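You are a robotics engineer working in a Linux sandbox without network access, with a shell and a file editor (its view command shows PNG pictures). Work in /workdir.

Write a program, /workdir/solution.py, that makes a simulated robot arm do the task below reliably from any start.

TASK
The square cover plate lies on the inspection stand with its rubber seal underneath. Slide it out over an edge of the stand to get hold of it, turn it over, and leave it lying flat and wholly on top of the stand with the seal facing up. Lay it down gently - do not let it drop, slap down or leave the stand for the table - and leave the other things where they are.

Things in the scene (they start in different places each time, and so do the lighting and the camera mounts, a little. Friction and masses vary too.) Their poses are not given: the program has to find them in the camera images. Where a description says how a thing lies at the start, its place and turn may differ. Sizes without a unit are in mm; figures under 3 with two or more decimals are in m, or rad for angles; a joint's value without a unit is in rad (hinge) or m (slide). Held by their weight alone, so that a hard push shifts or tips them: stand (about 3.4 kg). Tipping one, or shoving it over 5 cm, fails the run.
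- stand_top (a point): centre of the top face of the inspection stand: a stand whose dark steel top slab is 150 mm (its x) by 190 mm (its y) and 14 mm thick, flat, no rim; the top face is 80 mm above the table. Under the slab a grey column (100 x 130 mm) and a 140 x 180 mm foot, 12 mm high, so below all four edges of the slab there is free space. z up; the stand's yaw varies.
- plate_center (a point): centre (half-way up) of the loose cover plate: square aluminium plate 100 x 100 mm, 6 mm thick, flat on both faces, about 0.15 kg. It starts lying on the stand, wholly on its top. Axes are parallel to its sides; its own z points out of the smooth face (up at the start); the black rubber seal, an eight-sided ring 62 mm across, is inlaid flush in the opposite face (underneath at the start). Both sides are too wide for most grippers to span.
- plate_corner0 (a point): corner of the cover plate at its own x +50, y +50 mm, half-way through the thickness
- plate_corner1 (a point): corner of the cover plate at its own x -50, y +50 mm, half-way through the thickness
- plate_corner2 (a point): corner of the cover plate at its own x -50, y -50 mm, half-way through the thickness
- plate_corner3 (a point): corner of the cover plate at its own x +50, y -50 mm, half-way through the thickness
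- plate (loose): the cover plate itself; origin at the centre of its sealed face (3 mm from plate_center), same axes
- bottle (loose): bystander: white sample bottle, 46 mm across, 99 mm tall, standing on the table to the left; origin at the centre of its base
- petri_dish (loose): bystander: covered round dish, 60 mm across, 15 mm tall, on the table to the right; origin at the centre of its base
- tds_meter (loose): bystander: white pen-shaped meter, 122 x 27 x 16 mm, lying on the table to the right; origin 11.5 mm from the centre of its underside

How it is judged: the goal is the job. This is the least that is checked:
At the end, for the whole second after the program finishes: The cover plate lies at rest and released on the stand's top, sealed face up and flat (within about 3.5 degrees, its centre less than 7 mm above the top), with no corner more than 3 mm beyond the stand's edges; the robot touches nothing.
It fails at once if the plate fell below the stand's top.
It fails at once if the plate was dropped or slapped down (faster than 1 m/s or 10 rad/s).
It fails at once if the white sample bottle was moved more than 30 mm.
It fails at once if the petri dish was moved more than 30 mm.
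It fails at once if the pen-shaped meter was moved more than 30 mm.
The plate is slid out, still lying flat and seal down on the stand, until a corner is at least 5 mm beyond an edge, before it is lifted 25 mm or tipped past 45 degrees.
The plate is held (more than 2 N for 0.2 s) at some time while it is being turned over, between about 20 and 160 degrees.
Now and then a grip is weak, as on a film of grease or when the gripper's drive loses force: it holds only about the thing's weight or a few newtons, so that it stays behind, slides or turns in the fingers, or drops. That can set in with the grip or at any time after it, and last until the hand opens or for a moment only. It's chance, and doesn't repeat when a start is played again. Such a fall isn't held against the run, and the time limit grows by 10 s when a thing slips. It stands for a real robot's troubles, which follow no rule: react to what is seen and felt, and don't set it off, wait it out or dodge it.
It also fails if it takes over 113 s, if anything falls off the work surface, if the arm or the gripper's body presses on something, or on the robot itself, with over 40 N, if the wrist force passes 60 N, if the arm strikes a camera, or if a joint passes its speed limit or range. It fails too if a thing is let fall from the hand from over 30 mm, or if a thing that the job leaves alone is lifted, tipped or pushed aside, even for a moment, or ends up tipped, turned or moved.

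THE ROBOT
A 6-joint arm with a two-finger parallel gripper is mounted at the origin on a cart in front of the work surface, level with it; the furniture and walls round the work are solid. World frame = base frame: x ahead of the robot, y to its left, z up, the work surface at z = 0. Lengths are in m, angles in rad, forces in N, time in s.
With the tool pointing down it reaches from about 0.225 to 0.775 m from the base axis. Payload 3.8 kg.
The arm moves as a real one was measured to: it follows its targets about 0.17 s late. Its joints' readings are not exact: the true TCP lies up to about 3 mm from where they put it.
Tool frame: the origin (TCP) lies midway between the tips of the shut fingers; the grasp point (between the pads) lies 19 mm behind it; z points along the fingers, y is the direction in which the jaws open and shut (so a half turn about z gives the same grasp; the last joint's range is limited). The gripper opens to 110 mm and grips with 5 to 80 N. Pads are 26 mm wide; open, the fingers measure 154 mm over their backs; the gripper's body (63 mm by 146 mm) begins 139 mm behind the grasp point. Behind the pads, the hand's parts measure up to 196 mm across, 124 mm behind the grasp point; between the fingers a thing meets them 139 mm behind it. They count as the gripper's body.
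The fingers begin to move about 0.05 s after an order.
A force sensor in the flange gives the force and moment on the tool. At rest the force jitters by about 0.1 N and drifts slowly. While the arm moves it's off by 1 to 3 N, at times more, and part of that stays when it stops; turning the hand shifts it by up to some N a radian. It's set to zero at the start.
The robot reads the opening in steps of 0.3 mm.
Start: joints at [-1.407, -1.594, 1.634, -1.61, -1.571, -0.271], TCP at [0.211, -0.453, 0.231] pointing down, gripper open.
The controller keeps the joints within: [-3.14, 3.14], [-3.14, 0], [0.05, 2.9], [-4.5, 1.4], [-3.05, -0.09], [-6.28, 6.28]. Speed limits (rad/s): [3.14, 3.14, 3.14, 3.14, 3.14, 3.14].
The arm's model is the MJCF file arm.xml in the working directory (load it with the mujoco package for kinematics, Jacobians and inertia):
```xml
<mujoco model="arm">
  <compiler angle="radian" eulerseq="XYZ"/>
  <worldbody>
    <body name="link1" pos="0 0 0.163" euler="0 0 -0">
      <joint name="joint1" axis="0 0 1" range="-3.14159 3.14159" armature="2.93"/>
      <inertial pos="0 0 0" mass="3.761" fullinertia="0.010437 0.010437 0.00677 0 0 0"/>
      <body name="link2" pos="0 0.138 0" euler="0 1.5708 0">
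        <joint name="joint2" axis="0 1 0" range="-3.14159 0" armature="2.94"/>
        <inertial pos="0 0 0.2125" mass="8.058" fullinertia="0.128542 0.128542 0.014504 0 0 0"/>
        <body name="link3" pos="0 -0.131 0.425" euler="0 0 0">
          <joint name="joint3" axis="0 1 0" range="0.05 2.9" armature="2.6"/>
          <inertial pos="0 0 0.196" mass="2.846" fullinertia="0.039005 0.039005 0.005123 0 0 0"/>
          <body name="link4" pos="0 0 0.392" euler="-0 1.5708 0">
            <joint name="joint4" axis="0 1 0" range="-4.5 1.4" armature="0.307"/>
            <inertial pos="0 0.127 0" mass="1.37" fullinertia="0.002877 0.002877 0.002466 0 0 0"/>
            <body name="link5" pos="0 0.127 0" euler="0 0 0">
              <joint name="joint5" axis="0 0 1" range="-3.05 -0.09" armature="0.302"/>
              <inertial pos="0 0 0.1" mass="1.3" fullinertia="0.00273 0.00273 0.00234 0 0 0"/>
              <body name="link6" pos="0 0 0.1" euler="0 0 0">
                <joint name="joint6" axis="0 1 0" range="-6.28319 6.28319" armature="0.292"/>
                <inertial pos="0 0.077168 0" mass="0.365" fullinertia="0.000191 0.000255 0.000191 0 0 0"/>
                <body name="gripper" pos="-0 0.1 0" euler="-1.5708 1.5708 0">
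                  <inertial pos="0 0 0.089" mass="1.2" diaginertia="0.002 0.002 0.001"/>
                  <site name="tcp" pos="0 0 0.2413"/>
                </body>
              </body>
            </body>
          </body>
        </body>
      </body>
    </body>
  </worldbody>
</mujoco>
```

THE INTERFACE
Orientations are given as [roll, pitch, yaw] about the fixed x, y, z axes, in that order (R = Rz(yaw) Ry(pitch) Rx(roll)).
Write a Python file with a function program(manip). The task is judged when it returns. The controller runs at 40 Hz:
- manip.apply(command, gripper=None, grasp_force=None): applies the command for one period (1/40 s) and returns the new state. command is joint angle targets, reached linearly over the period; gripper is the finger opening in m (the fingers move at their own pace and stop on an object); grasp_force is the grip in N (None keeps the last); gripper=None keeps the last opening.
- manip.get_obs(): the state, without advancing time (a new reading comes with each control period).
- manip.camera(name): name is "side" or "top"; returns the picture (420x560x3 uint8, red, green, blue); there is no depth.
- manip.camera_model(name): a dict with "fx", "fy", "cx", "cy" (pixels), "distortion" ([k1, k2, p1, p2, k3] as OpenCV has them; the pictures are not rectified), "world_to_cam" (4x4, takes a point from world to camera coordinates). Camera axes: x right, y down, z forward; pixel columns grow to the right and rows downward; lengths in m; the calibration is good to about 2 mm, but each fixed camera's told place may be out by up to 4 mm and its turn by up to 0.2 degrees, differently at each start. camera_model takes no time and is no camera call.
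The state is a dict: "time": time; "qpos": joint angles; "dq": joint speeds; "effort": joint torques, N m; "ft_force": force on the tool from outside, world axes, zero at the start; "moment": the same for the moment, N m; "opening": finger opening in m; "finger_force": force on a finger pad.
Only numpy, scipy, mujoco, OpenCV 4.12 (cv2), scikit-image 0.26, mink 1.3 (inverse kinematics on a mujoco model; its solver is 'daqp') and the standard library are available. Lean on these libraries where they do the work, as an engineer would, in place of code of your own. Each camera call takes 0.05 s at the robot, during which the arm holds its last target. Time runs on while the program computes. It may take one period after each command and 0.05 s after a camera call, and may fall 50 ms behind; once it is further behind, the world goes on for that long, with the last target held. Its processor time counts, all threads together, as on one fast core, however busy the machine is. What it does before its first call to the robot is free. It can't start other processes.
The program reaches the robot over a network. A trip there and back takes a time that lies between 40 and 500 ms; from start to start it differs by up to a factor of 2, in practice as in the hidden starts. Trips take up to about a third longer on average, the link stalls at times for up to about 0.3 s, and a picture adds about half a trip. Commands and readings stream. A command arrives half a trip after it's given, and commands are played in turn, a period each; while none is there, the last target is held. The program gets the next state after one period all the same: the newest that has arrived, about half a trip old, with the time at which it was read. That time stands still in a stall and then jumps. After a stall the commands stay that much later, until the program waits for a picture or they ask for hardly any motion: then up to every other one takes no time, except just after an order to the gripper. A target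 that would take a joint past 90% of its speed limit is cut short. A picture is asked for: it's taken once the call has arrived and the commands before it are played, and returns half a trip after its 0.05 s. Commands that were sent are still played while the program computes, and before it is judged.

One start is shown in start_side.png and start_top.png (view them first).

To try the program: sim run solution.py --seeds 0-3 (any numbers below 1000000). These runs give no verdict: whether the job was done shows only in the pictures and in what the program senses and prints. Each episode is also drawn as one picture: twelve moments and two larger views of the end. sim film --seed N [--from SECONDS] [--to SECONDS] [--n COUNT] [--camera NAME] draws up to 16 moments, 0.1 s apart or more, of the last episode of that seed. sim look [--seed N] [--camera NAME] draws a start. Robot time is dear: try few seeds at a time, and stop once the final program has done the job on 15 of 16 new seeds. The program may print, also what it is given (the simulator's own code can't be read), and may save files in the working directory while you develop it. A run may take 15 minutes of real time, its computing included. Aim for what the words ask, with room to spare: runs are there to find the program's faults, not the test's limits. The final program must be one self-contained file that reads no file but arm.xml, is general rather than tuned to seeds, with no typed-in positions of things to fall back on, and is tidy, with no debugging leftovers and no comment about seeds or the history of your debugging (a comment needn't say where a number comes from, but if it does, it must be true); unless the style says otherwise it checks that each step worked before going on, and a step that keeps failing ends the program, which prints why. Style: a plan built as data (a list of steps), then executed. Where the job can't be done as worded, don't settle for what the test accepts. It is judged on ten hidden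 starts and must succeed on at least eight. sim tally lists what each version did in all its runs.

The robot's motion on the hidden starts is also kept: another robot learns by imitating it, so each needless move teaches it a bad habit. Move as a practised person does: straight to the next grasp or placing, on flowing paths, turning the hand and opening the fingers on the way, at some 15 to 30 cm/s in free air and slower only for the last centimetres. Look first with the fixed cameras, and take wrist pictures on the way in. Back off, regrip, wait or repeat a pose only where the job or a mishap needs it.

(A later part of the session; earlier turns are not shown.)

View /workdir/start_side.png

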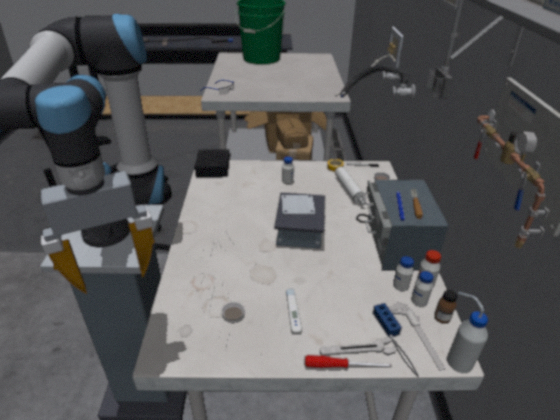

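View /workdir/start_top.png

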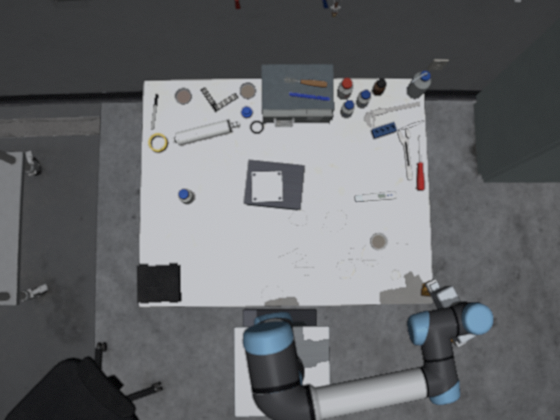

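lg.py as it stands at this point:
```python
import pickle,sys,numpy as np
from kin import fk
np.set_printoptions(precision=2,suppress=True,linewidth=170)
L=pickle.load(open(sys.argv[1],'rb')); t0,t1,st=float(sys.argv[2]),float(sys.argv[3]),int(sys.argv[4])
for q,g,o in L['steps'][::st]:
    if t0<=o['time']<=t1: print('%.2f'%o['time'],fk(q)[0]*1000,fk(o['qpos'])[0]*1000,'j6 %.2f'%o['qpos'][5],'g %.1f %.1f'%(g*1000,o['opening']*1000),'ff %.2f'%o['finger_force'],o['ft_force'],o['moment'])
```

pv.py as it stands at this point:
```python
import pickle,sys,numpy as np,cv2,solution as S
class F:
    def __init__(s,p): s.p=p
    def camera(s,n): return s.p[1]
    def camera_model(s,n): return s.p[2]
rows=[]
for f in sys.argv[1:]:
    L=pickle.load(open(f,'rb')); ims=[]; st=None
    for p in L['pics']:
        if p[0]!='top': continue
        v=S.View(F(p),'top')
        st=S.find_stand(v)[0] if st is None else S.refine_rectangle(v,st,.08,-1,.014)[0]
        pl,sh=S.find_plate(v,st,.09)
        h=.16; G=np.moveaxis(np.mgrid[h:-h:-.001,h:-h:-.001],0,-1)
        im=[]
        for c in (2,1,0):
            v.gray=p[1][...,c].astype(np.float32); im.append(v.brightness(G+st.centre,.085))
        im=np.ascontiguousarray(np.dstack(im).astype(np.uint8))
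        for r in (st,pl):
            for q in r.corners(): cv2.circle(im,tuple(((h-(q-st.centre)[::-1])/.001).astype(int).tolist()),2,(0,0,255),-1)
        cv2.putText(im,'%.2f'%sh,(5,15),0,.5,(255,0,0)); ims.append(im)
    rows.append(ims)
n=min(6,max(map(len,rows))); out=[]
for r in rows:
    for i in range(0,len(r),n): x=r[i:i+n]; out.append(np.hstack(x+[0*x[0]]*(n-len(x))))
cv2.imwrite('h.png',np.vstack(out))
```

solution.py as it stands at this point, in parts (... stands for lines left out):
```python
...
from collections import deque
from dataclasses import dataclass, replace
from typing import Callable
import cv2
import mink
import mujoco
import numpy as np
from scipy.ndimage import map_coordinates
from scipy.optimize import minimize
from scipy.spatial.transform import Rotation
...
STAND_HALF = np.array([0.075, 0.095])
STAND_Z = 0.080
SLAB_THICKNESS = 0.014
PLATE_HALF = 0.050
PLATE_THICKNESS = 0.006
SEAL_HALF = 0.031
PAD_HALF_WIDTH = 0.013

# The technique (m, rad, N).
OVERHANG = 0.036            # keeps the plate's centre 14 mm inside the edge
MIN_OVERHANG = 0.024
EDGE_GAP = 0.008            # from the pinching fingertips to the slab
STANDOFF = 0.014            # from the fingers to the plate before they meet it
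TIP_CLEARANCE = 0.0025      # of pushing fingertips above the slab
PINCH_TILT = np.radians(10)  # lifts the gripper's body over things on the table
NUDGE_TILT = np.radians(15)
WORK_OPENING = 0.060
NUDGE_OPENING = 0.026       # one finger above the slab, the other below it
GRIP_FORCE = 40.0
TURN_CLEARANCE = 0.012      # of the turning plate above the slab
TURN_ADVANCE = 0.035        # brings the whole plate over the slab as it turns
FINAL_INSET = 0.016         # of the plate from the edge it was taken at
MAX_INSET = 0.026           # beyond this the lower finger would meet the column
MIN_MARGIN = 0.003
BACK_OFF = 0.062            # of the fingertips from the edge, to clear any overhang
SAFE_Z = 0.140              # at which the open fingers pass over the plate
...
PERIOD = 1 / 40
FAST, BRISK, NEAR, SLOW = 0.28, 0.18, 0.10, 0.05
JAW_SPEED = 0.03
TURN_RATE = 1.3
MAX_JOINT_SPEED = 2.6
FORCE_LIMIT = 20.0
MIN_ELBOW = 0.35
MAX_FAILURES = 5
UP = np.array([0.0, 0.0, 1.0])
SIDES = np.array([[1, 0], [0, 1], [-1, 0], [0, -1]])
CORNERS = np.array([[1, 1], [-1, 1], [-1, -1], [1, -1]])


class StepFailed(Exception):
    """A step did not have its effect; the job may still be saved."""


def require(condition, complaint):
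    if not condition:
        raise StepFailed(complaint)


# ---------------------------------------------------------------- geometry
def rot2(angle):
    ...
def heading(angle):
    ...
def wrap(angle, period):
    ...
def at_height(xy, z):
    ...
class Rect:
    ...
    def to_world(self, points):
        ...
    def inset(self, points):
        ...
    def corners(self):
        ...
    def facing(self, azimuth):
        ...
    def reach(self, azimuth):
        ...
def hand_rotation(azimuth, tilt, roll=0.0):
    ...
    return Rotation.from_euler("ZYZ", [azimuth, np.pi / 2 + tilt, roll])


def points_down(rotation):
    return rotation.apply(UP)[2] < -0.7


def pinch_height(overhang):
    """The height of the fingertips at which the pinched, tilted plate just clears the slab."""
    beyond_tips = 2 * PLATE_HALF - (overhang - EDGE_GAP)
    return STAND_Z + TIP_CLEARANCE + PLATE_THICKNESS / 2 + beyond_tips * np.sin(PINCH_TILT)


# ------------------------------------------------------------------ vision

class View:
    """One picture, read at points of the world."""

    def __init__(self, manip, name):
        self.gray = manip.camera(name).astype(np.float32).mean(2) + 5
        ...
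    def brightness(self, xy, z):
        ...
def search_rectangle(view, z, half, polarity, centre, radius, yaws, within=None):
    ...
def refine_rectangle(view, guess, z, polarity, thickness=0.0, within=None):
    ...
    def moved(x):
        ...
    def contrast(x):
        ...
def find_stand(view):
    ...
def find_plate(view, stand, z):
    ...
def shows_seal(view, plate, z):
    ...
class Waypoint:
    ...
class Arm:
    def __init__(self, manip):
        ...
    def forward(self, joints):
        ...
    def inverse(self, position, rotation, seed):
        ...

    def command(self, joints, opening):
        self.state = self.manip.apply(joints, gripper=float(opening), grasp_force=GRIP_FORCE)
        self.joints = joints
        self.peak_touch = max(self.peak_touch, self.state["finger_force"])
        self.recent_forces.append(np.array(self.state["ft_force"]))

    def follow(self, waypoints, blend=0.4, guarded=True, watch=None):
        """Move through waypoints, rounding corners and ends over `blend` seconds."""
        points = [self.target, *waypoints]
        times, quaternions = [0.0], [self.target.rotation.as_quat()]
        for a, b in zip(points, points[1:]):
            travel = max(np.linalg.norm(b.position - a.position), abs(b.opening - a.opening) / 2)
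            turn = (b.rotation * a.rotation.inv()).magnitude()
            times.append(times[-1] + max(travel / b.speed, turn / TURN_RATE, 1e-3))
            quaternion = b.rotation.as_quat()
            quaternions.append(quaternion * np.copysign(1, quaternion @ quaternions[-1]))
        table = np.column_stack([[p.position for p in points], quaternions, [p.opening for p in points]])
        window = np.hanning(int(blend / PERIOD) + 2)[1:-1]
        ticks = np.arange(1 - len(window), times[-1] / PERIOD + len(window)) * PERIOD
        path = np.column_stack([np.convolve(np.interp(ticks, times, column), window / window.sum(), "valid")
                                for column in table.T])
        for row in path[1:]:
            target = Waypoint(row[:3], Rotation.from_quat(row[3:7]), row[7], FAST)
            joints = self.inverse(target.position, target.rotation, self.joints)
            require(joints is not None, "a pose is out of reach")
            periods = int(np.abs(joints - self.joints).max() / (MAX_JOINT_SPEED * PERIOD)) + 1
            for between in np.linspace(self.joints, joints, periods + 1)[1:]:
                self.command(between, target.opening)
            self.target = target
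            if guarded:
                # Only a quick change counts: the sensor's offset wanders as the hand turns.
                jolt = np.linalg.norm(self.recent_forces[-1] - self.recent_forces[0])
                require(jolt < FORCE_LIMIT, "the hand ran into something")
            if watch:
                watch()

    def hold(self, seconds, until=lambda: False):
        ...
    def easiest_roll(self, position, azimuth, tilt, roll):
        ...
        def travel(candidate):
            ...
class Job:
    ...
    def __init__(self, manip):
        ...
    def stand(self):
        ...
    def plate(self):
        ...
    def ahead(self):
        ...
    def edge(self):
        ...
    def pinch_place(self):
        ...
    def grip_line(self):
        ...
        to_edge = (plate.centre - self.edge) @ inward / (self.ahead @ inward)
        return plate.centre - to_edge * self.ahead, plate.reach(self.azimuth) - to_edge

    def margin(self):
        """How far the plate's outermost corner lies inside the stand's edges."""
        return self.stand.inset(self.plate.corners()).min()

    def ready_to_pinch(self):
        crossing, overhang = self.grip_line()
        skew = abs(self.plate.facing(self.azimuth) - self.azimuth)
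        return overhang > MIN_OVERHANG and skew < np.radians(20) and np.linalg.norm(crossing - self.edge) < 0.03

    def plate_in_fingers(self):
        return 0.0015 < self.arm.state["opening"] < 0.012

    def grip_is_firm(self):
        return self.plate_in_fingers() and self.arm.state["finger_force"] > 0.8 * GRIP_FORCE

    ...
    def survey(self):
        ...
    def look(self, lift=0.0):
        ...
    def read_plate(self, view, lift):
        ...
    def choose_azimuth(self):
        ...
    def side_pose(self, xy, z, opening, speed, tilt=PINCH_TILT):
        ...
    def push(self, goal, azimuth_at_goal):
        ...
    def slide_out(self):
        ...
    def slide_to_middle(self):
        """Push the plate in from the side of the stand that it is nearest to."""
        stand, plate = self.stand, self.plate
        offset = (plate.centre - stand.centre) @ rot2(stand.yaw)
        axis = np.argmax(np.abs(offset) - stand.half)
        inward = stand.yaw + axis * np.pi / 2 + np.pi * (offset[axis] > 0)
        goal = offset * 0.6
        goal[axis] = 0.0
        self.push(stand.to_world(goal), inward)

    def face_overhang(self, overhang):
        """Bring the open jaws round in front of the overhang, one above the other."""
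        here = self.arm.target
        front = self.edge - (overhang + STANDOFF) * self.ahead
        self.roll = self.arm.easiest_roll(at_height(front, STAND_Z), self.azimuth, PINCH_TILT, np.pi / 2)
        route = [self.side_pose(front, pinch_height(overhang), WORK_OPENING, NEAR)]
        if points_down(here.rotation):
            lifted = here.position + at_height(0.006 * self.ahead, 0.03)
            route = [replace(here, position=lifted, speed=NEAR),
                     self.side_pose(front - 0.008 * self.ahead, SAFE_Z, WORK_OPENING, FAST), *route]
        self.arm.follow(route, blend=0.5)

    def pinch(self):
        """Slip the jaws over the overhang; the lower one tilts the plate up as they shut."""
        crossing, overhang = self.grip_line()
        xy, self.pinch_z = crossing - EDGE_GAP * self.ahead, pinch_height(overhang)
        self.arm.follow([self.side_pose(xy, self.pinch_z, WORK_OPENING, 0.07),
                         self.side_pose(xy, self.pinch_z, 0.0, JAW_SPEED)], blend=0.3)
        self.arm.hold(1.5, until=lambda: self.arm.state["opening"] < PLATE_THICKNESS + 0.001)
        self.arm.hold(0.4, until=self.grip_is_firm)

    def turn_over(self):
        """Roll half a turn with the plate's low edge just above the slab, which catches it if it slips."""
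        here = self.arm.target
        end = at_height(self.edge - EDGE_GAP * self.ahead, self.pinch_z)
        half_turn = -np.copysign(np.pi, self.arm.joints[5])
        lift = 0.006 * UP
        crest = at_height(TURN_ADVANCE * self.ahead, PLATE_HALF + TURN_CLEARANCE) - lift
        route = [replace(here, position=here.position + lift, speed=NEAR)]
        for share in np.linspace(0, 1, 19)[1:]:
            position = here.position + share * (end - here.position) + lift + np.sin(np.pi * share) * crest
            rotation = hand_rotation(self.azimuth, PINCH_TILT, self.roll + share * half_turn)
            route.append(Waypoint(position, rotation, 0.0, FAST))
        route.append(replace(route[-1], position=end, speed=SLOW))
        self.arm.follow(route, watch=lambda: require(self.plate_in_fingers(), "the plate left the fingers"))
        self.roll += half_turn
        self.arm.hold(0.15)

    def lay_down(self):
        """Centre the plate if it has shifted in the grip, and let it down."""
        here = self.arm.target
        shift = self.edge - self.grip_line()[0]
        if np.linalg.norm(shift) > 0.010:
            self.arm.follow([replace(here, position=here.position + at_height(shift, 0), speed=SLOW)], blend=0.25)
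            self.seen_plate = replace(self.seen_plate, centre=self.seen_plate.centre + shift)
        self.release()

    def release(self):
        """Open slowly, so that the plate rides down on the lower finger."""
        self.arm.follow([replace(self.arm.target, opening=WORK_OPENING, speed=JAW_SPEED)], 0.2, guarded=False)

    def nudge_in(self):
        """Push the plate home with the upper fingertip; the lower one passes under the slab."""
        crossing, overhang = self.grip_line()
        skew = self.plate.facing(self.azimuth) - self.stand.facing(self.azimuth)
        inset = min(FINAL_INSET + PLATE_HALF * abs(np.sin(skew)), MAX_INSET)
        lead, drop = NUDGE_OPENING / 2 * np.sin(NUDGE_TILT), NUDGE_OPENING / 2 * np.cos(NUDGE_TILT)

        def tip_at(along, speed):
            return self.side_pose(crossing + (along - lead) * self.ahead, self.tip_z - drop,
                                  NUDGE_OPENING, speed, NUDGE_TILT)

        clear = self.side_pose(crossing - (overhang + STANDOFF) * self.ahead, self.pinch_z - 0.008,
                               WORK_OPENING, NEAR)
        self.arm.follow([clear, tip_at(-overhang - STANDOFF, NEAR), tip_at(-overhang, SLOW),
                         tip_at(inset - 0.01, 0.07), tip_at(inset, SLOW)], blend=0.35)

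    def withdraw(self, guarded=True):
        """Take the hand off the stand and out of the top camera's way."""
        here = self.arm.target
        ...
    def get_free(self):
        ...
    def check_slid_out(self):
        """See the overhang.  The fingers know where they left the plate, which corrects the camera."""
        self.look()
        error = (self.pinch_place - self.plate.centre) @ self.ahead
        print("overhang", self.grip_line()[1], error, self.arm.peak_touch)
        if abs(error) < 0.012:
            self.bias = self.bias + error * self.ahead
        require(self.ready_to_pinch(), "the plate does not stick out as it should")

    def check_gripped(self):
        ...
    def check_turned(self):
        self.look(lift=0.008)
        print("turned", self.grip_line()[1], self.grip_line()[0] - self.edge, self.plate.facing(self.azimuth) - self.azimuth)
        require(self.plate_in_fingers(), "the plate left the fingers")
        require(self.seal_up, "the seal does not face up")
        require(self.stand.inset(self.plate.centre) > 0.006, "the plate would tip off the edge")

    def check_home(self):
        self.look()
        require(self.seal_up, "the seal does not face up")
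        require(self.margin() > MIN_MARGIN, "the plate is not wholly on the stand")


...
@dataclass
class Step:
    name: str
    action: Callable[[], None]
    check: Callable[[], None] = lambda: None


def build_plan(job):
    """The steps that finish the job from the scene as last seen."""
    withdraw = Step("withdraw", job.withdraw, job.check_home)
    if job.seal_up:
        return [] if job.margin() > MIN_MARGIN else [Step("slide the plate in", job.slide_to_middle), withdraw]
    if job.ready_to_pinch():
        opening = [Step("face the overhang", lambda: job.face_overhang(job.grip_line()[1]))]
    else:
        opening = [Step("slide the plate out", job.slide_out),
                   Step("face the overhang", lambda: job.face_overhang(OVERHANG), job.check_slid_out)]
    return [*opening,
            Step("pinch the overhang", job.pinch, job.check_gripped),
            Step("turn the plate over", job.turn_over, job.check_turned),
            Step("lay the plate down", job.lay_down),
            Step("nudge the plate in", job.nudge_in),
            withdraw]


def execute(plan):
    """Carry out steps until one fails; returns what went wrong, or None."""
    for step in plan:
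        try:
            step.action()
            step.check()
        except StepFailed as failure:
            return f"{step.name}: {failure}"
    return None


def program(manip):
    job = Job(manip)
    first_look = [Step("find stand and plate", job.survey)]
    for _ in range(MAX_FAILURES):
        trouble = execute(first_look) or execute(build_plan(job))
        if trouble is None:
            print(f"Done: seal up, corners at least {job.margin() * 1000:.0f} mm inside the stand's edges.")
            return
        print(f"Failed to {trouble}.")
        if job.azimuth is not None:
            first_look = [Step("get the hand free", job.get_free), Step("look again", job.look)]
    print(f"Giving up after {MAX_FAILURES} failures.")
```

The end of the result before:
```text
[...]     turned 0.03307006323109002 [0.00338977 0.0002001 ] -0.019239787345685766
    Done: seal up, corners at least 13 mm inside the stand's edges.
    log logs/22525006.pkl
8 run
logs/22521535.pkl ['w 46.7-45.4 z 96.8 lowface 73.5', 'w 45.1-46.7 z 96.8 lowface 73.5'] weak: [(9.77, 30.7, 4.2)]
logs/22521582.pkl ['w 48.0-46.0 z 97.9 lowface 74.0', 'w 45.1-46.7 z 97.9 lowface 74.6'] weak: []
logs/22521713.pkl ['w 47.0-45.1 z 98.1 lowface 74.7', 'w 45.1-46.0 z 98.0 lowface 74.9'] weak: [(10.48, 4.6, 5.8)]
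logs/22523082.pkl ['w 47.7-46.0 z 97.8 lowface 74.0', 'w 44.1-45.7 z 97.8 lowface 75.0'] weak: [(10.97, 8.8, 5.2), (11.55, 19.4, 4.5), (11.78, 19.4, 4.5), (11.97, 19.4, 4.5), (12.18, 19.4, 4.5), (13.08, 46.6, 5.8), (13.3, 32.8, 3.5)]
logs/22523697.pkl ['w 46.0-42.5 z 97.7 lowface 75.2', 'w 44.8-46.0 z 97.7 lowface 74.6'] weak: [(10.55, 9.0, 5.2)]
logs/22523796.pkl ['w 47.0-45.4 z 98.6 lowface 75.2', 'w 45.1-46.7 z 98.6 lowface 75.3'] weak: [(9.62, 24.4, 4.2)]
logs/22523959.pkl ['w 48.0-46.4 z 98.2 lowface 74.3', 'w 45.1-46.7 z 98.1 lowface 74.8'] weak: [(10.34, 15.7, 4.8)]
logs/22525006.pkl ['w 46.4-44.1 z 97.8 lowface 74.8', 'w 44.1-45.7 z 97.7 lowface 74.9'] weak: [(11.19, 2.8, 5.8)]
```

```bash
cd /workdir; python lg.py logs/22523082.pkl 11 17.5 3; sim film --seed 23 --from 11.2 --to 15.7 --n 16 --camera top; python pv.py logs/22523082.pkl
```

View /workdir/h.png

```text
11.03 [489.26 -49.03  97.8 ] [489.26 -49.05  97.75] j6 -1.39 g 0.0 3.9 ff 40.00 [-4.11  0.29  6.53] [-2.85  0.76 -0.08]
11.10 [489.26 -49.02  97.99] [489.24 -49.03  97.74] j6 -1.39 g 0.0 3.9 ff 40.00 [-4.43 -0.35  6.04] [-2.98  0.77 -0.04]
11.18 [489.29 -48.87  99.3 ] [489.25 -49.03  97.74] j6 -1.39 g 0.0 3.9 ff 40.00 [-4.61  0.06  6.06] [-2.96  0.78 -0.05]
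11.26 [489.44 -48.06 102.55] [489.25 -49.04  97.74] j6 -1.39 g 0.0 3.9 ff 40.00 [-4.67 -0.21  6.1 ] [-2.97  0.78 -0.04]
11.30 [489.81 -46.17 107.46] [489.25 -49.04  97.74] j6 -1.39 g 0.0 3.9 ff 40.00 [-4.31 -0.09  6.11] [-2.97  0.78 -0.04]
11.40 [490.37 -43.35 112.94] [489.25 -49.04  97.83] j6 -1.39 g 0.0 3.9 ff 40.00 [-4.35 -0.07  5.84] [-3.    0.78 -0.05]
11.48 [490.99 -40.15 118.27] [489.25 -48.94  98.51] j6 -1.39 g 0.0 4.5 ff 20.01 [-4.34 -0.05  5.6 ] [-3.04  0.79 -0.04]
11.54 [491.61 -36.99 123.42] [489.3  -48.66  99.85] j6 -1.38 g 0.0 4.5 ff 19.46 [-4.24 -0.87  5.88] [-3.04  0.8  -0.05]
11.63 [492.2  -33.94 128.39] [489.57 -47.42 103.76] j6 -1.34 g 0.0 4.5 ff 19.40 [-4.78 -0.47  5.19] [-3.02  0.81 -0.05]
11.68 [492.77 -31.03 133.13] [489.82 -46.22 106.67] j6 -1.31 g 0.0 4.5 ff 19.40 [-3.8  -0.17  4.28] [-3.01  0.8  -0.03]
11.78 [493.3  -28.3  137.58] [490.43 -43.19 112.68] j6 -1.22 g 0.0 4.5 ff 19.40 [-3.95 -0.79  6.74] [-2.97  0.8  -0.02]
11.84 [493.77 -25.75 141.72] [490.94 -40.63 117.23] j6 -1.14 g 0.0 4.5 ff 19.40 [-2.23 -0.91  5.33] [-2.94  0.77 -0.02]
11.93 [494.22 -23.44 145.5 ] [491.66 -36.94 123.43] j6 -1.02 g 0.0 4.5 ff 19.40 [-3.09 -1.    4.61] [-2.93  0.79 -0.01]
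12.00 [494.62 -21.36 148.87] [492.18 -34.29 127.8 ] j6 -0.93 g 0.0 4.5 ff 19.40 [-3.38 -0.53  4.89] [-2.94  0.78  0.01]
12.08 [494.96 -19.55 151.83] [492.79 -31.09 133.03] j6 -0.83 g 0.0 4.5 ff 19.40 [-2.54 -0.48  4.81] [-2.91  0.77  0.03]
12.16 [495.26 -18.02 154.32] [493.29 -28.39 137.44] j6 -0.73 g 0.0 4.5 ff 19.40 [-1.98 -0.84  3.05] [-2.88  0.75  0.05]
12.22 [495.49 -16.78 156.34] [493.72 -26.13 141.1 ] j6 -0.64 g 0.0 4.5 ff 19.40 [-1.43 -1.47  4.8 ] [-2.71  0.64 -0.04]
12.30 [495.66 -15.85 157.86] [494.27 -23.85 144.93] j6 -0.54 g 0.0 3.5 ff 40.08 [-0.13 -1.59  5.44] [-2.3   0.37 -0.41]
12.38 [495.76 -15.23 158.86] [494.83 -21.62 148.72] j6 -0.43 g 0.0 3.5 ff 40.09 [ 0.54 -2.42  5.89] [-2.02  0.19 -0.58]
12.44 [495.81 -14.93 159.34] [495.15 -20.24 151.07] j6 -0.36 g 0.0 3.5 ff 40.17 [ 1.88 -3.83  5.83] [-1.82  0.04 -0.7 ]
12.53 [495.78 -14.96 159.29] [495.59 -18.37 154.19] j6 -0.23 g 0.0 3.5 ff 40.46 [ 2.62 -3.27  6.07] [-1.47 -0.17 -0.93]
12.61 [495.7  -15.3  158.72] [495.91 -17.18 156.22] j6 -0.14 g 0.0 3.9 ff 40.78 [ 3.83 -4.74  5.31] [-1.18 -0.33 -1.12]
12.68 [495.54 -15.97 157.62] [496.15 -16.31 157.76] j6 -0.04 g 0.0 3.9 ff 41.21 [ 4.15 -5.03  6.05] [-0.88 -0.52 -1.33]
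12.76 [495.33 -16.95 156.01] [496.35 -15.74 158.78] j6 0.06 g 0.0 4.2 ff 41.82 [ 3.97 -5.07  7.6 ] [-0.58 -0.69 -1.55]
12.78 [495.05 -18.24 153.91] [496.4  -15.62 159.01] j6 0.09 g 0.0 4.2 ff 42.08 [ 3.48 -5.8   7.25] [-0.47 -0.75 -1.63]
12.78 [494.71 -19.81 151.33] [496.4  -15.62 159.01] j6 0.09 g 0.0 4.2 ff 42.08 [ 3.48 -5.8   7.25] [-0.47 -0.75 -1.63]
12.78 [494.32 -21.67 148.3 ] [496.4  -15.62 159.01] j6 0.09 g 0.0 4.2 ff 42.08 [ 3.48 -5.8   7.25] [-0.47 -0.75 -1.63]
13.06 [493.87 -23.78 144.85] [496.58 -16.51 158.31] j6 0.42 g 0.0 5.5 ff 46.39 [ 3.89 -8.84 10.19] [ 1.4  -1.55 -2.32]
13.13 [493.38 -26.13 141.01] [496.59 -16.77 158.04] j6 0.45 g 0.0 5.8 ff 46.94 [ 3.64 -9.22 11.64] [ 1.55 -1.62 -2.43]
13.21 [492.84 -28.7  136.81] [496.56 -17.1  157.59] j6 0.49 g 0.0 5.8 ff 47.28 [  3.31 -10.16  13.22] [ 1.94 -1.75 -2.48]
13.28 [492.24 -31.45 132.3 ] [496.46 -17.75 156.59] j6 0.54 g 0.0 5.2 ff 42.25 [ 6.25 -5.95  5.3 ] [-0.07 -1.15 -2.89]
13.32 [491.63 -34.38 127.52] [495.28 -17.92 155.06] j6 0.60 g 0.0 3.5 ff 40.39 [-5.6  -2.31 -0.41] [-2.01  0.75  1.38]
13.43 [490.99 -37.44 122.51] [494.98 -19.83 151.68] j6 0.72 g 0.0 3.2 ff 39.92 [ 0.81 -3.29  0.57] [-1.06 -0.15 -1.05]
13.51 [490.33 -40.61 117.33] [494.63 -21.58 148.75] j6 0.82 g 0.0 3.2 ff 39.91 [-0.55 -2.   -1.7 ] [-1.66  0.08 -0.61]
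13.58 [489.67 -43.78 112.06] [494.12 -23.59 145.35] j6 0.91 g 0.0 3.2 ff 39.94 [-0.19 -2.23 -3.65] [-2.02  0.19 -0.4 ]
13.66 [489.12 -46.48 106.98] [493.56 -25.87 141.55] j6 1.01 g 0.0 3.2 ff 39.94 [-2.09 -2.48 -5.31] [-2.4   0.31 -0.16]
13.73 [488.76 -48.16 102.64] [492.95 -28.37 137.36] j6 1.10 g 0.0 3.2 ff 39.94 [-2.9  -2.05 -6.6 ] [-2.83  0.39  0.06]
13.80 [488.62 -48.8   99.66] [492.42 -30.77 133.41] j6 1.19 g 0.0 3.2 ff 39.93 [-4.36 -2.1  -5.89] [-2.83  0.37  0.05]
13.88 [488.6  -48.89  98.22] [491.75 -33.96 128.21] j6 1.30 g 0.0 3.2 ff 39.93 [-4.03 -3.44 -5.77] [-2.82  0.36  0.05]
13.96 [488.6  -48.89  97.83] [491.13 -36.98 123.29] j6 1.39 g 0.0 3.2 ff 39.93 [-5.04 -1.6  -6.39] [-2.83  0.36  0.03]
14.02 [488.6  -48.89  97.81] [490.62 -39.39 119.33] j6 1.47 g 0.2 3.2 ff 39.93 [-5.01 -1.61 -5.44] [-2.83  0.36  0.03]
14.10 [488.6  -48.89  97.81] [489.94 -42.77 113.62] j6 1.57 g 2.5 3.2 ff 39.93 [-7.01 -1.42 -7.59] [-2.86  0.33  0.02]
14.18 [488.6  -48.89  97.81] [489.4  -45.36 108.69] j6 1.64 g 6.8 3.2 ff 39.92 [-6.92 -0.49 -6.77] [-2.9   0.35  0.01]
14.26 [488.6  -48.89  97.81] [488.98 -47.29 104.05] j6 1.70 g 11.3 3.2 ff 39.92 [-7.51 -1.93 -7.46] [-2.91  0.35  0.  ]
14.33 [488.6  -48.89  97.81] [488.76 -48.19 101.03] j6 1.73 g 15.8 3.2 ff 39.92 [-7.56 -1.59 -7.5 ] [-2.92  0.34  0.  ]
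14.41 [488.6  -48.89  97.81] [488.66 -48.61  99.25] j6 1.74 g 20.2 3.2 ff 39.92 [-7.72 -1.44 -6.99] [-2.91  0.34  0.  ]
14.48 [488.6  -48.89  97.81] [488.62 -48.78  98.38] j6 1.74 g 24.8 3.2 ff 39.92 [-7.58 -1.34 -6.66] [-2.88  0.34  0.  ]
14.55 [488.6  -48.89  97.81] [488.62 -48.85  98.03] j6 1.75 g 29.2 4.2 ff 21.93 [-7.57 -1.14 -6.33] [-2.8   0.33  0.01]
14.62 [488.6  -48.89  97.81] [488.61 -48.88  97.89] j6 1.75 g 33.8 6.8 ff 0.28 [-7.69 -1.02 -5.95] [-2.67  0.3   0.02]
14.70 [488.6  -48.89  97.81] [488.61 -48.88  97.82] j6 1.75 g 38.3 11.3 ff 0.26 [-7.4  -1.15 -5.69] [-2.64  0.3  -0.01]
14.78 [488.6  -48.89  97.81] [488.61 -48.89  97.79] j6 1.75 g 42.8 16.1 ff 0.32 [-7.34 -0.99 -5.84] [-2.7   0.3  -0.02]
14.86 [488.6  -48.89  97.81] [488.61 -48.89  97.78] j6 1.75 g 47.2 20.6 ff 0.32 [-7.05 -1.02 -6.18] [-2.69  0.3  -0.02]
14.93 [488.6  -48.89  97.81] [488.61 -48.88  97.78] j6 1.75 g 51.8 24.8 ff 0.20 [-7.2  -1.08 -5.56] [-2.59  0.29 -0.  ]
15.01 [488.6  -48.89  97.81] [488.59 -48.87  97.78] j6 1.75 g 56.2 29.6 ff 0.30 [-7.46 -0.84 -6.03] [-2.67  0.3   0.01]
15.08 [488.6  -48.89  97.81] [488.6  -48.88  97.78] j6 1.75 g 59.4 34.1 ff 0.29 [-7.31 -1.03 -5.95] [-2.66  0.31  0.  ]
15.16 [488.6  -48.89  97.81] [488.6  -48.88  97.79] j6 1.75 g 60.0 38.6 ff 0.29 [-7.6  -0.84 -6.02] [-2.65  0.31 -0.  ]
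15.23 [488.54 -49.22  97.81] [488.6  -48.88  97.78] j6 1.75 g 60.0 43.1 ff 0.27 [-7.28 -0.76 -5.97] [-2.65  0.31  0.  ]
15.30 [488.04 -51.69  97.81] [488.6  -48.88  97.8 ] j6 1.75 g 60.0 47.0 ff 0.00 [-7.41 -1.18 -5.54] [-2.48  0.28 -0.  ]
15.38 [486.69 -58.3   97.81] [488.6  -48.88  97.81] j6 1.75 g 60.0 52.2 ff 0.00 [-7.36 -1.13 -5.14] [-2.48  0.28 -0.  ]
15.46 [484.51 -69.07  97.81] [488.6  -48.88  97.81] j6 1.75 g 60.0 56.4 ff 0.00 [-7.4  -1.11 -5.1 ] [-2.49  0.28  0.01]
15.53 [481.97 -81.63  98.15] [488.6  -48.89  97.8 ] j6 1.75 g 60.0 58.9 ff 0.00 [-7.11 -0.94 -5.1 ] [-2.48  0.28  0.01]
15.60 [479.8  -92.4  100.67] [488.6  -48.89  97.81] j6 1.75 g 60.0 59.9 ff 0.00 [-7.48 -1.02 -5.21] [-2.48  0.28  0.  ]
15.67 [478.47 -99.01 107.42] [488.54 -49.03  97.81] j6 1.75 g 60.0 59.9 ff 0.00 [-7.58 -0.91 -5.37] [-2.47  0.27  0.01]
15.72 [ 477.97 -101.47  118.15] [488.41 -49.68  97.83] j6 1.75 g 60.0 59.9 ff 0.00 [-7.7  -0.46 -5.43] [-2.48  0.27  0.01]
15.82 [ 477.91 -101.81  129.17] [487.48 -54.05  97.86] j6 1.75 g 60.0 59.9 ff 0.00 [-7.98  0.27 -5.82] [-2.45  0.25 -0.  ]
15.90 [ 477.91 -101.82  136.49] [486.07 -61.2   97.89] j6 1.74 g 60.0 59.9 ff 0.00 [-7.43 -0.22 -4.83] [-2.46  0.27  0.  ]
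15.97 [ 477.91 -101.82  139.48] [484.15 -71.16  98.03] j6 1.74 g 60.0 59.9 ff 0.00 [-7.91  0.15 -6.55] [-2.52  0.29  0.  ]
16.06 [ 477.91 -101.82  139.99] [481.87 -82.93  99.6 ] j6 1.73 g 60.0 59.9 ff 0.00 [-8.16 -2.43 -6.98] [-2.64  0.32 -0.01]
16.62 [ 477.92 -101.82  140.  ] [ 477.95 -101.81  139.36] j6 1.73 g 60.0 59.9 ff 0.00 [-7.66 -1.43 -6.5 ] [-2.45  0.27  0.  ]
16.68 [ 477.94 -101.82  140.07] [ 477.94 -101.82  139.71] j6 1.73 g 60.0 59.9 ff 0.00 [-7.65 -1.4  -6.9 ] [-2.46  0.26  0.  ]
16.77 [ 478.01 -101.81  140.3 ] [ 477.93 -101.82  139.89] j6 1.73 g 60.0 59.9 ff 0.00 [-7.47 -1.56 -6.77] [-2.46  0.27  0.  ]
16.82 [ 478.18 -101.8   140.79] [ 477.92 -101.82  139.94] j6 1.73 g 60.0 59.9 ff 0.00 [-7.51 -1.44 -6.6 ] [-2.47  0.27  0.  ]
16.91 [ 478.41 -101.76  141.53] [ 477.9  -101.76  139.98] j6 1.73 g 60.0 59.9 ff 0.00 [-7.47 -1.43 -6.65] [-2.48  0.27  0.02]
16.98 [ 478.71 -101.72  142.44] [ 477.89 -101.79  140.01] j6 1.73 g 60.0 59.9 ff 0.00 [-7.91 -1.24 -6.8 ] [-2.51  0.28  0.03]
17.06 [ 479.02 -101.68  143.41] [ 477.9  -101.82  140.13] j6 1.72 g 60.0 59.9 ff 0.00 [-8.04 -2.09 -6.91] [-2.5   0.26  0.05]
17.14 [ 479.34 -101.64  144.39] [ 477.93 -101.81  140.41] j6 1.71 g 60.0 59.9 ff 0.00 [-8.52 -1.69 -6.22] [-2.55  0.23  0.09]
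17.22 [ 479.65 -101.6   145.36] [ 478.02 -101.76  140.9 ] j6 1.70 g 60.0 59.9 ff 0.00 [-8.06 -2.2  -7.42] [-2.56  0.16  0.08]
17.28 [ 479.97 -101.56  146.34] [ 478.19 -101.68  141.49] j6 1.68 g 60.0 59.9 ff 0.00 [-7.3 -1.5 -6.5] [-2.55  0.06  0.07]
17.37 [ 480.28 -101.52  147.31] [ 478.45 -101.53  142.39] j6 1.66 g 60.0 59.9 ff 0.00 [-6.28 -2.66 -6.17] [-2.48 -0.07  0.05]
17.43 [ 480.6  -101.48  148.29] [ 478.68 -101.38  143.17] j6 1.64 g 60.0 59.9 ff 0.00 [-5.94 -3.23 -6.34] [-2.47 -0.17  0.05]
picture: /workdir/pics/part_1_23.png
```

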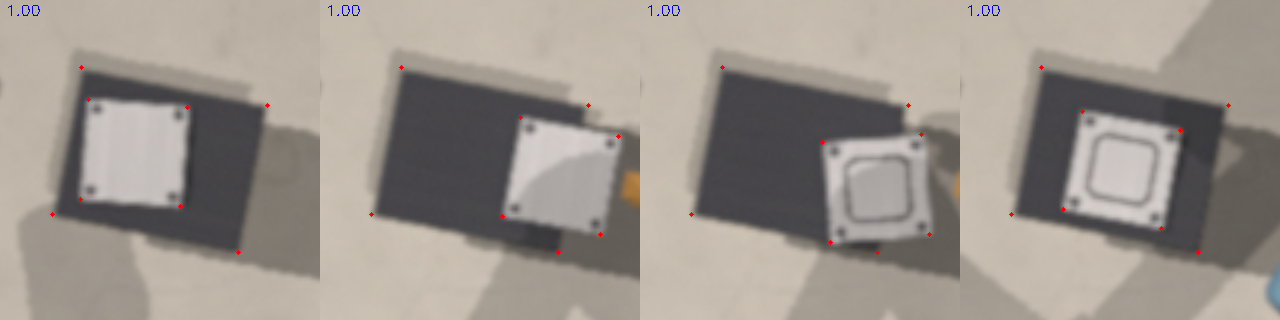

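```bash
cd /workdir; python - <<'E'
s=open('solution.py').read()
def rep(a,b):
    global s
    assert s.count(a)==1,a
    s=s.replace(a,b)
def block(a,b,new):
    global s
    i=s.index(a); j=s.index(b,i); s=s[:i]+new+s[j:]
block("# The technique","# Motion",'''# The technique (m, rad, N, N m).
OVERHANG = 0.035              # keeps the plate's centre 15 mm inside the edge
MIN_OVERHANG = 0.024
EDGE_GAP = 0.008              # from the pinching fingertips to the slab
STANDOFF = 0.014              # from the fingers to the plate before they meet it
TIP_CLEARANCE = 0.0025        # of fingertips, and of the pinched plate, above the slab
PINCH_TILT = np.radians(10)   # lifts the gripper's body over the things on the table
NUDGE_TILT = np.radians(15)
WORK_OPENING = 0.060
NUDGE_OPENING = 0.026         # one finger above the slab, the other below it
GRIP_FORCE = 22.0
TURN_CLEARANCE = 0.011        # of the turning plate above the slab
SCRAPE_MOMENT = 0.6           # at the wrist, more than the plate's weight can make
GIVE_WAY = 0.018              # how far the hand rises when the plate scrapes
FINAL_INSET = 0.016           # of the plate from the edge it was taken at
MAX_INSET = 0.026             # keeps the lower finger off the column
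MIN_MARGIN = 0.003            # of the plate's corners inside the stand's edges
BACK_OFF = 0.062              # of the fingertips from the edge, to clear any overhang
SAFE_Z = 0.140                # at which the open fingers pass over the plate

''')
rep('''def require(''','''class GiveUp(Exception):
    """Going on would do harm."""


def require(''')
block("def pinch_height","# ------------------------------------------------------------------ vision",'''def pinch_height(beyond_tips):
    """The fingertips' height at which a tilted plate that reaches so far past them just clears the slab."""
    return STAND_Z + TIP_CLEARANCE + PLATE_THICKNESS / 2 + beyond_tips * np.sin(PINCH_TILT)


''')
rep('''guarded=True, watch=None):
        """Move through waypoints, rounding corners and ends over `blend` seconds."""''','''guarded=True, steer=lambda: 0.0):
        """Move through waypoints, rounding corners and ends over `blend` seconds.

        `steer` is asked in each period for an offset to the position.
        """''')
rep("Waypoint(row[:3], ","Waypoint(row[:3] + steer(), ")
rep('''            if watch:
                watch()
''','')
block("    def ready_to_pinch","    def plate_in_fingers",'''    def skew(self):
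        return abs(self.plate.facing(self.azimuth) - self.azimuth)

    def ready_to_pinch(self):
        crossing, overhang = self.grip_line()
        return overhang > MIN_OVERHANG and self.skew() < 0.2 and np.linalg.norm(crossing - self.edge) < 0.025

    def room_to_slide(self):
        """Whether the way out is long enough to square the plate up and centre it."""
        along, across = (self.plate.centre - self.pinch_place) @ rot2(self.azimuth)
        return abs(across) + PLATE_HALF * self.skew() < 0.6 * along + 0.008

''')
rep('''        goal = offset * 0.6
        goal[axis] = 0.0
''','''        sideways = 0.4 * abs(offset[axis])
        goal = offset - np.clip(offset, -sideways, sideways)
        goal[axis] = 0.0
''')
rep("pinch_height(overhang), WORK_OPENING, NEAR)]","pinch_height(2 * PLATE_HALF - OVERHANG + EDGE_GAP), WORK_OPENING, NEAR)]")
rep('''        xy, self.pinch_z = crossing - EDGE_GAP * self.ahead, pinch_height(overhang)
''','''        depth = min(overhang, OVERHANG) - EDGE_GAP
        xy, self.pinch_z = crossing + (depth - overhang) * self.ahead, pinch_height(2 * PLATE_HALF - depth)
''')
rep("hold(0.4, until","hold(0.6, until")
block("    def turn_over","    def release",'''    def turn_over(self):
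        """Roll half a turn with the plate's low edge just above the slab, which catches it if it slips."""
        here = self.arm.target
        end = at_height(self.edge - EDGE_GAP * self.ahead, self.pinch_z)
        half_turn = -np.copysign(np.pi, self.arm.joints[5])
        lift, crest = 0.003, PLATE_HALF + TURN_CLEARANCE
        route = [replace(here, position=here.position + lift * UP, speed=SLOW)]
        for share in np.linspace(0, 1, 19)[1:]:
            height = lift + (crest - lift) * np.sin(np.pi * share)
            rotation = hand_rotation(self.azimuth, PINCH_TILT, self.roll + share * half_turn)
            route.append(Waypoint(here.position + share * (end - here.position) + height * UP, rotation, 0.0, FAST))
        route.append(replace(route[-1], position=end, speed=SLOW))
        free_moment = np.array(self.arm.state["moment"])
        scraped, rise = False, 0.0

        def give_way():
            nonlocal scraped, rise
            require(self.plate_in_fingers(), "the plate left the fingers")
            scraped = scraped or np.linalg.norm(self.arm.state["moment"] - free_moment) > SCRAPE_MOMENT
            rise += 0.12 * (GIVE_WAY * scraped - rise)
            return rise * UP

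        self.arm.follow(route, steer=give_way)
        self.roll += half_turn
        self.arm.hold(0.15)
        if scraped:
            print("The plate slipped in the grip and touched the slab; the hand gave way.")

    def lay_down(self):
        """Make up for any shift of the plate in the grip, and let it down."""
        here, plate = self.arm.target, self.plate
        inside = (plate.centre - self.grip_line()[0]) @ self.ahead
        advance = np.clip(0.012 - inside, 0.0, EDGE_GAP - 0.002)
        if inside + advance < 0.005:
            raise GiveUp("the plate has slid so deep into the fingers that it would tip off the stand")
        shift = self.edge - self.grip_line()[0] + advance * self.ahead
        z = pinch_height(((plate.corners() - here.position[:2]) @ self.ahead).max())
        if np.linalg.norm(shift) > 0.010 or advance > 0.002 or here.position[2] > z + 0.003:
            self.pinch_z = z
            self.arm.follow([self.side_pose(here.position[:2] + shift, z, 0.0, SLOW)], blend=0.25)
            self.seen_plate = replace(self.seen_plate, centre=self.seen_plate.centre + shift)
        self.release()

''')
rep('''        skew = self.plate.facing(self.azimuth) - self.stand.facing(self.azimuth)
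        inset = min(FINAL_INSET + PLATE_HALF * abs(np.sin(skew)), MAX_INSET)
''','''        overhang += 2 * PAD_HALF_WIDTH * np.tan(self.skew())
        askew = self.plate.facing(self.azimuth) - self.stand.facing(self.azimuth)
        inset = min(FINAL_INSET + PLATE_HALF * abs(np.sin(askew)), MAX_INSET)
''')
rep('''self.look(lift=0.008)''','''self.look(lift=self.arm.target.position[2] - self.pinch_z + 0.008)''')
rep('''        require(self.stand.inset(self.plate.centre) > 0.006, "the plate would tip off the edge")
''','')
rep('''        print("overhang", self.grip_line()[1], error, self.arm.peak_touch)
''','''        print("overhang", self.grip_line()[1], error, self.arm.peak_touch)
        if self.arm.peak_touch < 0.05 and error < -0.012:
            self.tip_z -= 0.0015
            raise StepFailed("the fingertips passed over the plate")
''')
block("def build_plan","def execute",'''def build_plan(job):
    """The steps that finish the job from the scene as last seen."""
    slide_in = Step("slide the plate to the middle", job.slide_to_middle)
    finish = Step("withdraw", job.withdraw, job.check_home)
    if job.seal_up:
        return [] if job.margin() > MIN_MARGIN else [slide_in, finish]
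    if job.ready_to_pinch():
        plan = [Step("face the overhang", lambda: job.face_overhang(job.grip_line()[1]))]
    else:
        plan = [] if job.room_to_slide() else [slide_in, Step("withdraw", job.withdraw, job.look)]
        plan += [Step("slide the plate out", job.slide_out, job.check_contact),
                 Step("face the overhang", lambda: job.face_overhang(OVERHANG), job.check_slid_out)]
    return plan + [Step("pinch the overhang", job.pinch, job.check_gripped),
                   Step("turn the plate over", job.turn_over, job.check_turned),
                   Step("lay the plate down", job.lay_down, job.check_released),
                   Step("nudge the plate in", job.nudge_in),
                   finish]


'''.replace(", job.check_contact",""))
rep('''    def check_home''','''    def check_released(self):
        self.arm.hold(1.0, until=lambda: not self.plate_in_fingers())
        require(not self.plate_in_fingers(), "the jaws did not open")

    def check_home''')
s=s[:s.index("def program")]+'''def program(manip):
    job = Job(manip)
    first_steps = [Step("find stand and plate", job.survey)]
    for _ in range(MAX_FAILURES):
        try:
            trouble = execute(first_steps) or execute(build_plan(job))
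        except GiveUp as reason:
            print(f"Stopping: {reason}.")
            return
        if trouble is None:
            print(f"Done: seal up, corners at least {job.margin() * 1000:.0f} mm inside the stand's edges.")
            return
        print(f"Failed to {trouble}.")
        if job.azimuth is not None:
            first_steps = [Step("get the hand free", job.get_free), Step("look again", job.look)]
    print(f"Stopping after {MAX_FAILURES} failures.")
'''
open('solution.py','w').write(s)
E
cat > mkdev.py <<'E'
import sys
s=open('solution.py').read(); w=open('logwrap.txt').read()
open('dev.py','w').write(s+w)
# fault injection: loosen or open the jaws in a window of roll angle during the first turn
for name,(a,b,g) in dict(loose=(5,400,.0062),brief=(5,50,.0062),drop60=(55,400,.03),drop120=(115,400,.03)).items():
    w2=w.replace("            o = manip.apply(",f'''            if gripper == 0 and 'q0' not in log: log['q0'] = q[5]
            if 'q0' in log and not log.get('over'):
                ang = np.degrees(abs(q[5] - log['q0']))
                if gripper > 0.001 and ang > 1: log['over'] = True
                elif {a} < ang < {b}:
                    log['n'] = log.get('n', 0) + 1
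                    gripper = {g} if {g} < .01 or log['n'] < 20 else 0.0
            o = manip.apply(''')
    open(f'dev_{name}.py','w').write(s+w2)
E
python mkdev.py; mv logs/* old/; for m in loose brief drop60 drop120; do echo == $m; sim run dev_$m.py --seeds 30-31 | grep -v 'drawn\|printed'; done
```

```text
== loose
seed 30: ran (21.14 s, 0.08 s of it while the program computed)
  peaks (forces smoothed over 0.04 s; joint_speed as a share of its limit): {'wrist_N': 2.1, 'joint_speed': 0.41}
    overhang 0.03702947095767313 0.002023535101997991 0.7838778477162123
    The plate slipped in the grip and touched the slab; the hand gave way.
    turned 0.03653015311351401 [-0.0195239  -0.00092194] 0.3359017279873082
    Done: seal up, corners at least 8 mm inside the stand's edges.
    log logs/22542933.pkl
seed 31: ran (21.03 s, 0.13 s of it while the program computed)
  peaks (forces smoothed over 0.04 s; joint_speed as a share of its limit): {'wrist_N': 2.39, 'joint_speed': 0.41}
    overhang 0.03654215808456184 0.001541305433128301 0.8238905743428404
    The plate slipped in the grip and touched the slab; the hand gave way.
    turned 0.033091623084012846 [-9.53674217e-03  2.82947581e-05] 0.19253381992227814
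    Done: seal up, corners at least 15 mm inside the stand's edges.
    log logs/22542731.pkl
2 run
== brief
seed 30: ran (19.92 s, 0.08 s of it while the program computed)
  peaks (forces smoothed over 0.04 s; joint_speed as a share of its limit): {'wrist_N': 2.1, 'joint_speed': 0.41}
    overhang 0.03702947095767313 0.002023535101997991 0.7838778477162123
    turned 0.032082752510254664 [-0.0040726  -0.00019231] -0.03614956691200888
    Done: seal up, corners at least 13 mm inside the stand's edges.
    log logs/22545680.pkl
seed 31: ran (20.03 s, 0.13 s of it while the program computed)
  peaks (forces smoothed over 0.04 s; joint_speed as a share of its limit): {'wrist_N': 2.48, 'joint_speed': 0.41}
    overhang 0.03654215808456184 0.001541305433128301 0.8238905743428404
    turned 0.031063901085300927 [ 1.11664471e-03 -3.14694006e-06] 0.0028016778470263404
    Done: seal up, corners at least 13 mm inside the stand's edges.
    log logs/22545354.pkl
2 run
== drop60
seed 30: ran (75.69 s, 0.14 s of it while the program computed)
  peaks (forces smoothed over 0.04 s; joint_speed as a share of its limit): {'wrist_N': 8.16, 'joint_speed': 0.43}
    overhang 0.0369587795234053 0.0019525857267186956 0.7838977302890271
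    Failed to turn the plate over: the plate left the fingers.
    overhang -0.017111161685266676 -0.051847924824841504 0.0
    Failed to face the overhang: the fingertips passed over the plate.
    overhang -0.016132147173491346 -0.0508621261967258 0.0
    Failed to face the overhang: the fingertips passed over the plate.
    overhang -0.016733009552152317 -0.051548458371291184 3.2151706604054198
    Failed to face the overhang: the plate does not stick out as it should.
    overhang -0.01599520018708874 -0.05079858434931369 3.2447191601386294
    Failed to face the overhang: the plate does not stick out as it should.
    Stopping after 5 failures.
    log logs/22552969.pkl
seed 31: ran (19.65 s, 0.12 s of it while the program computed)
  peaks (forces smoothed over 0.04 s; joint_speed as a share of its limit): {'wrist_N': 2.44, 'joint_speed': 0.43}
    overhang 0.03654215808456184 0.001541305433128301 0.8238905743428404
    Failed to turn the plate over: the plate left the fingers.
    Failed to look again: the plate is not to be seen on the stand.
    Failed to look again: the plate is not to be seen on the stand.
    Failed to look again: the plate is not to be seen on the stand.
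    Failed to look again: the plate is not to be seen on the stand.
    Stopping after 5 failures.
    log logs/22548159.pkl
2 run
== drop120
seed 30: ran (75.69 s, 0.15 s of it while the program computed)
  peaks (forces smoothed over 0.04 s; joint_speed as a share of its limit): {'wrist_N': 4.42, 'joint_speed': 0.43}
    overhang 0.0369587795234053 0.0019525857267186956 0.7838977302890271
    Failed to turn the plate over: the plate left the fingers.
    overhang -0.01598693627090804 -0.051008168799682535 0.0
    Failed to face the overhang: the fingertips passed over the plate.
    overhang -0.016140036470243813 -0.05101790756332329 0.0
    Failed to face the overhang: the fingertips passed over the plate.
    overhang -0.015524894342953156 -0.050432873210352454 1.7615264758933336
    Failed to face the overhang: the plate does not stick out as it should.
    overhang -0.015485063003496669 -0.05045482448915331 1.7529469126020558
    Failed to face the overhang: the plate does not stick out as it should.
    Stopping after 5 failures.
    log logs/22560803.pkl
seed 31: ran (24.17 s, 0.08 s of it while the program computed)
  peaks (forces smoothed over 0.04 s; joint_speed as a share of its limit): {'wrist_N': 25.55, 'joint_speed': 0.46}
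    overhang 0.03665072377320654 0.001648833445798419 0.823897092786865
    Failed to turn the plate over: the plate left the fingers.
    Failed to slide the plate to the middle: the hand ran into something.
    Failed to look again: the plate is not to be seen on the stand.
    Failed to look again: the plate is not to be seen on the stand.
    Failed to look again: the plate is not to be seen on the stand.
    Stopping after 5 failures.
    log logs/22556036.pkl
2 run
```

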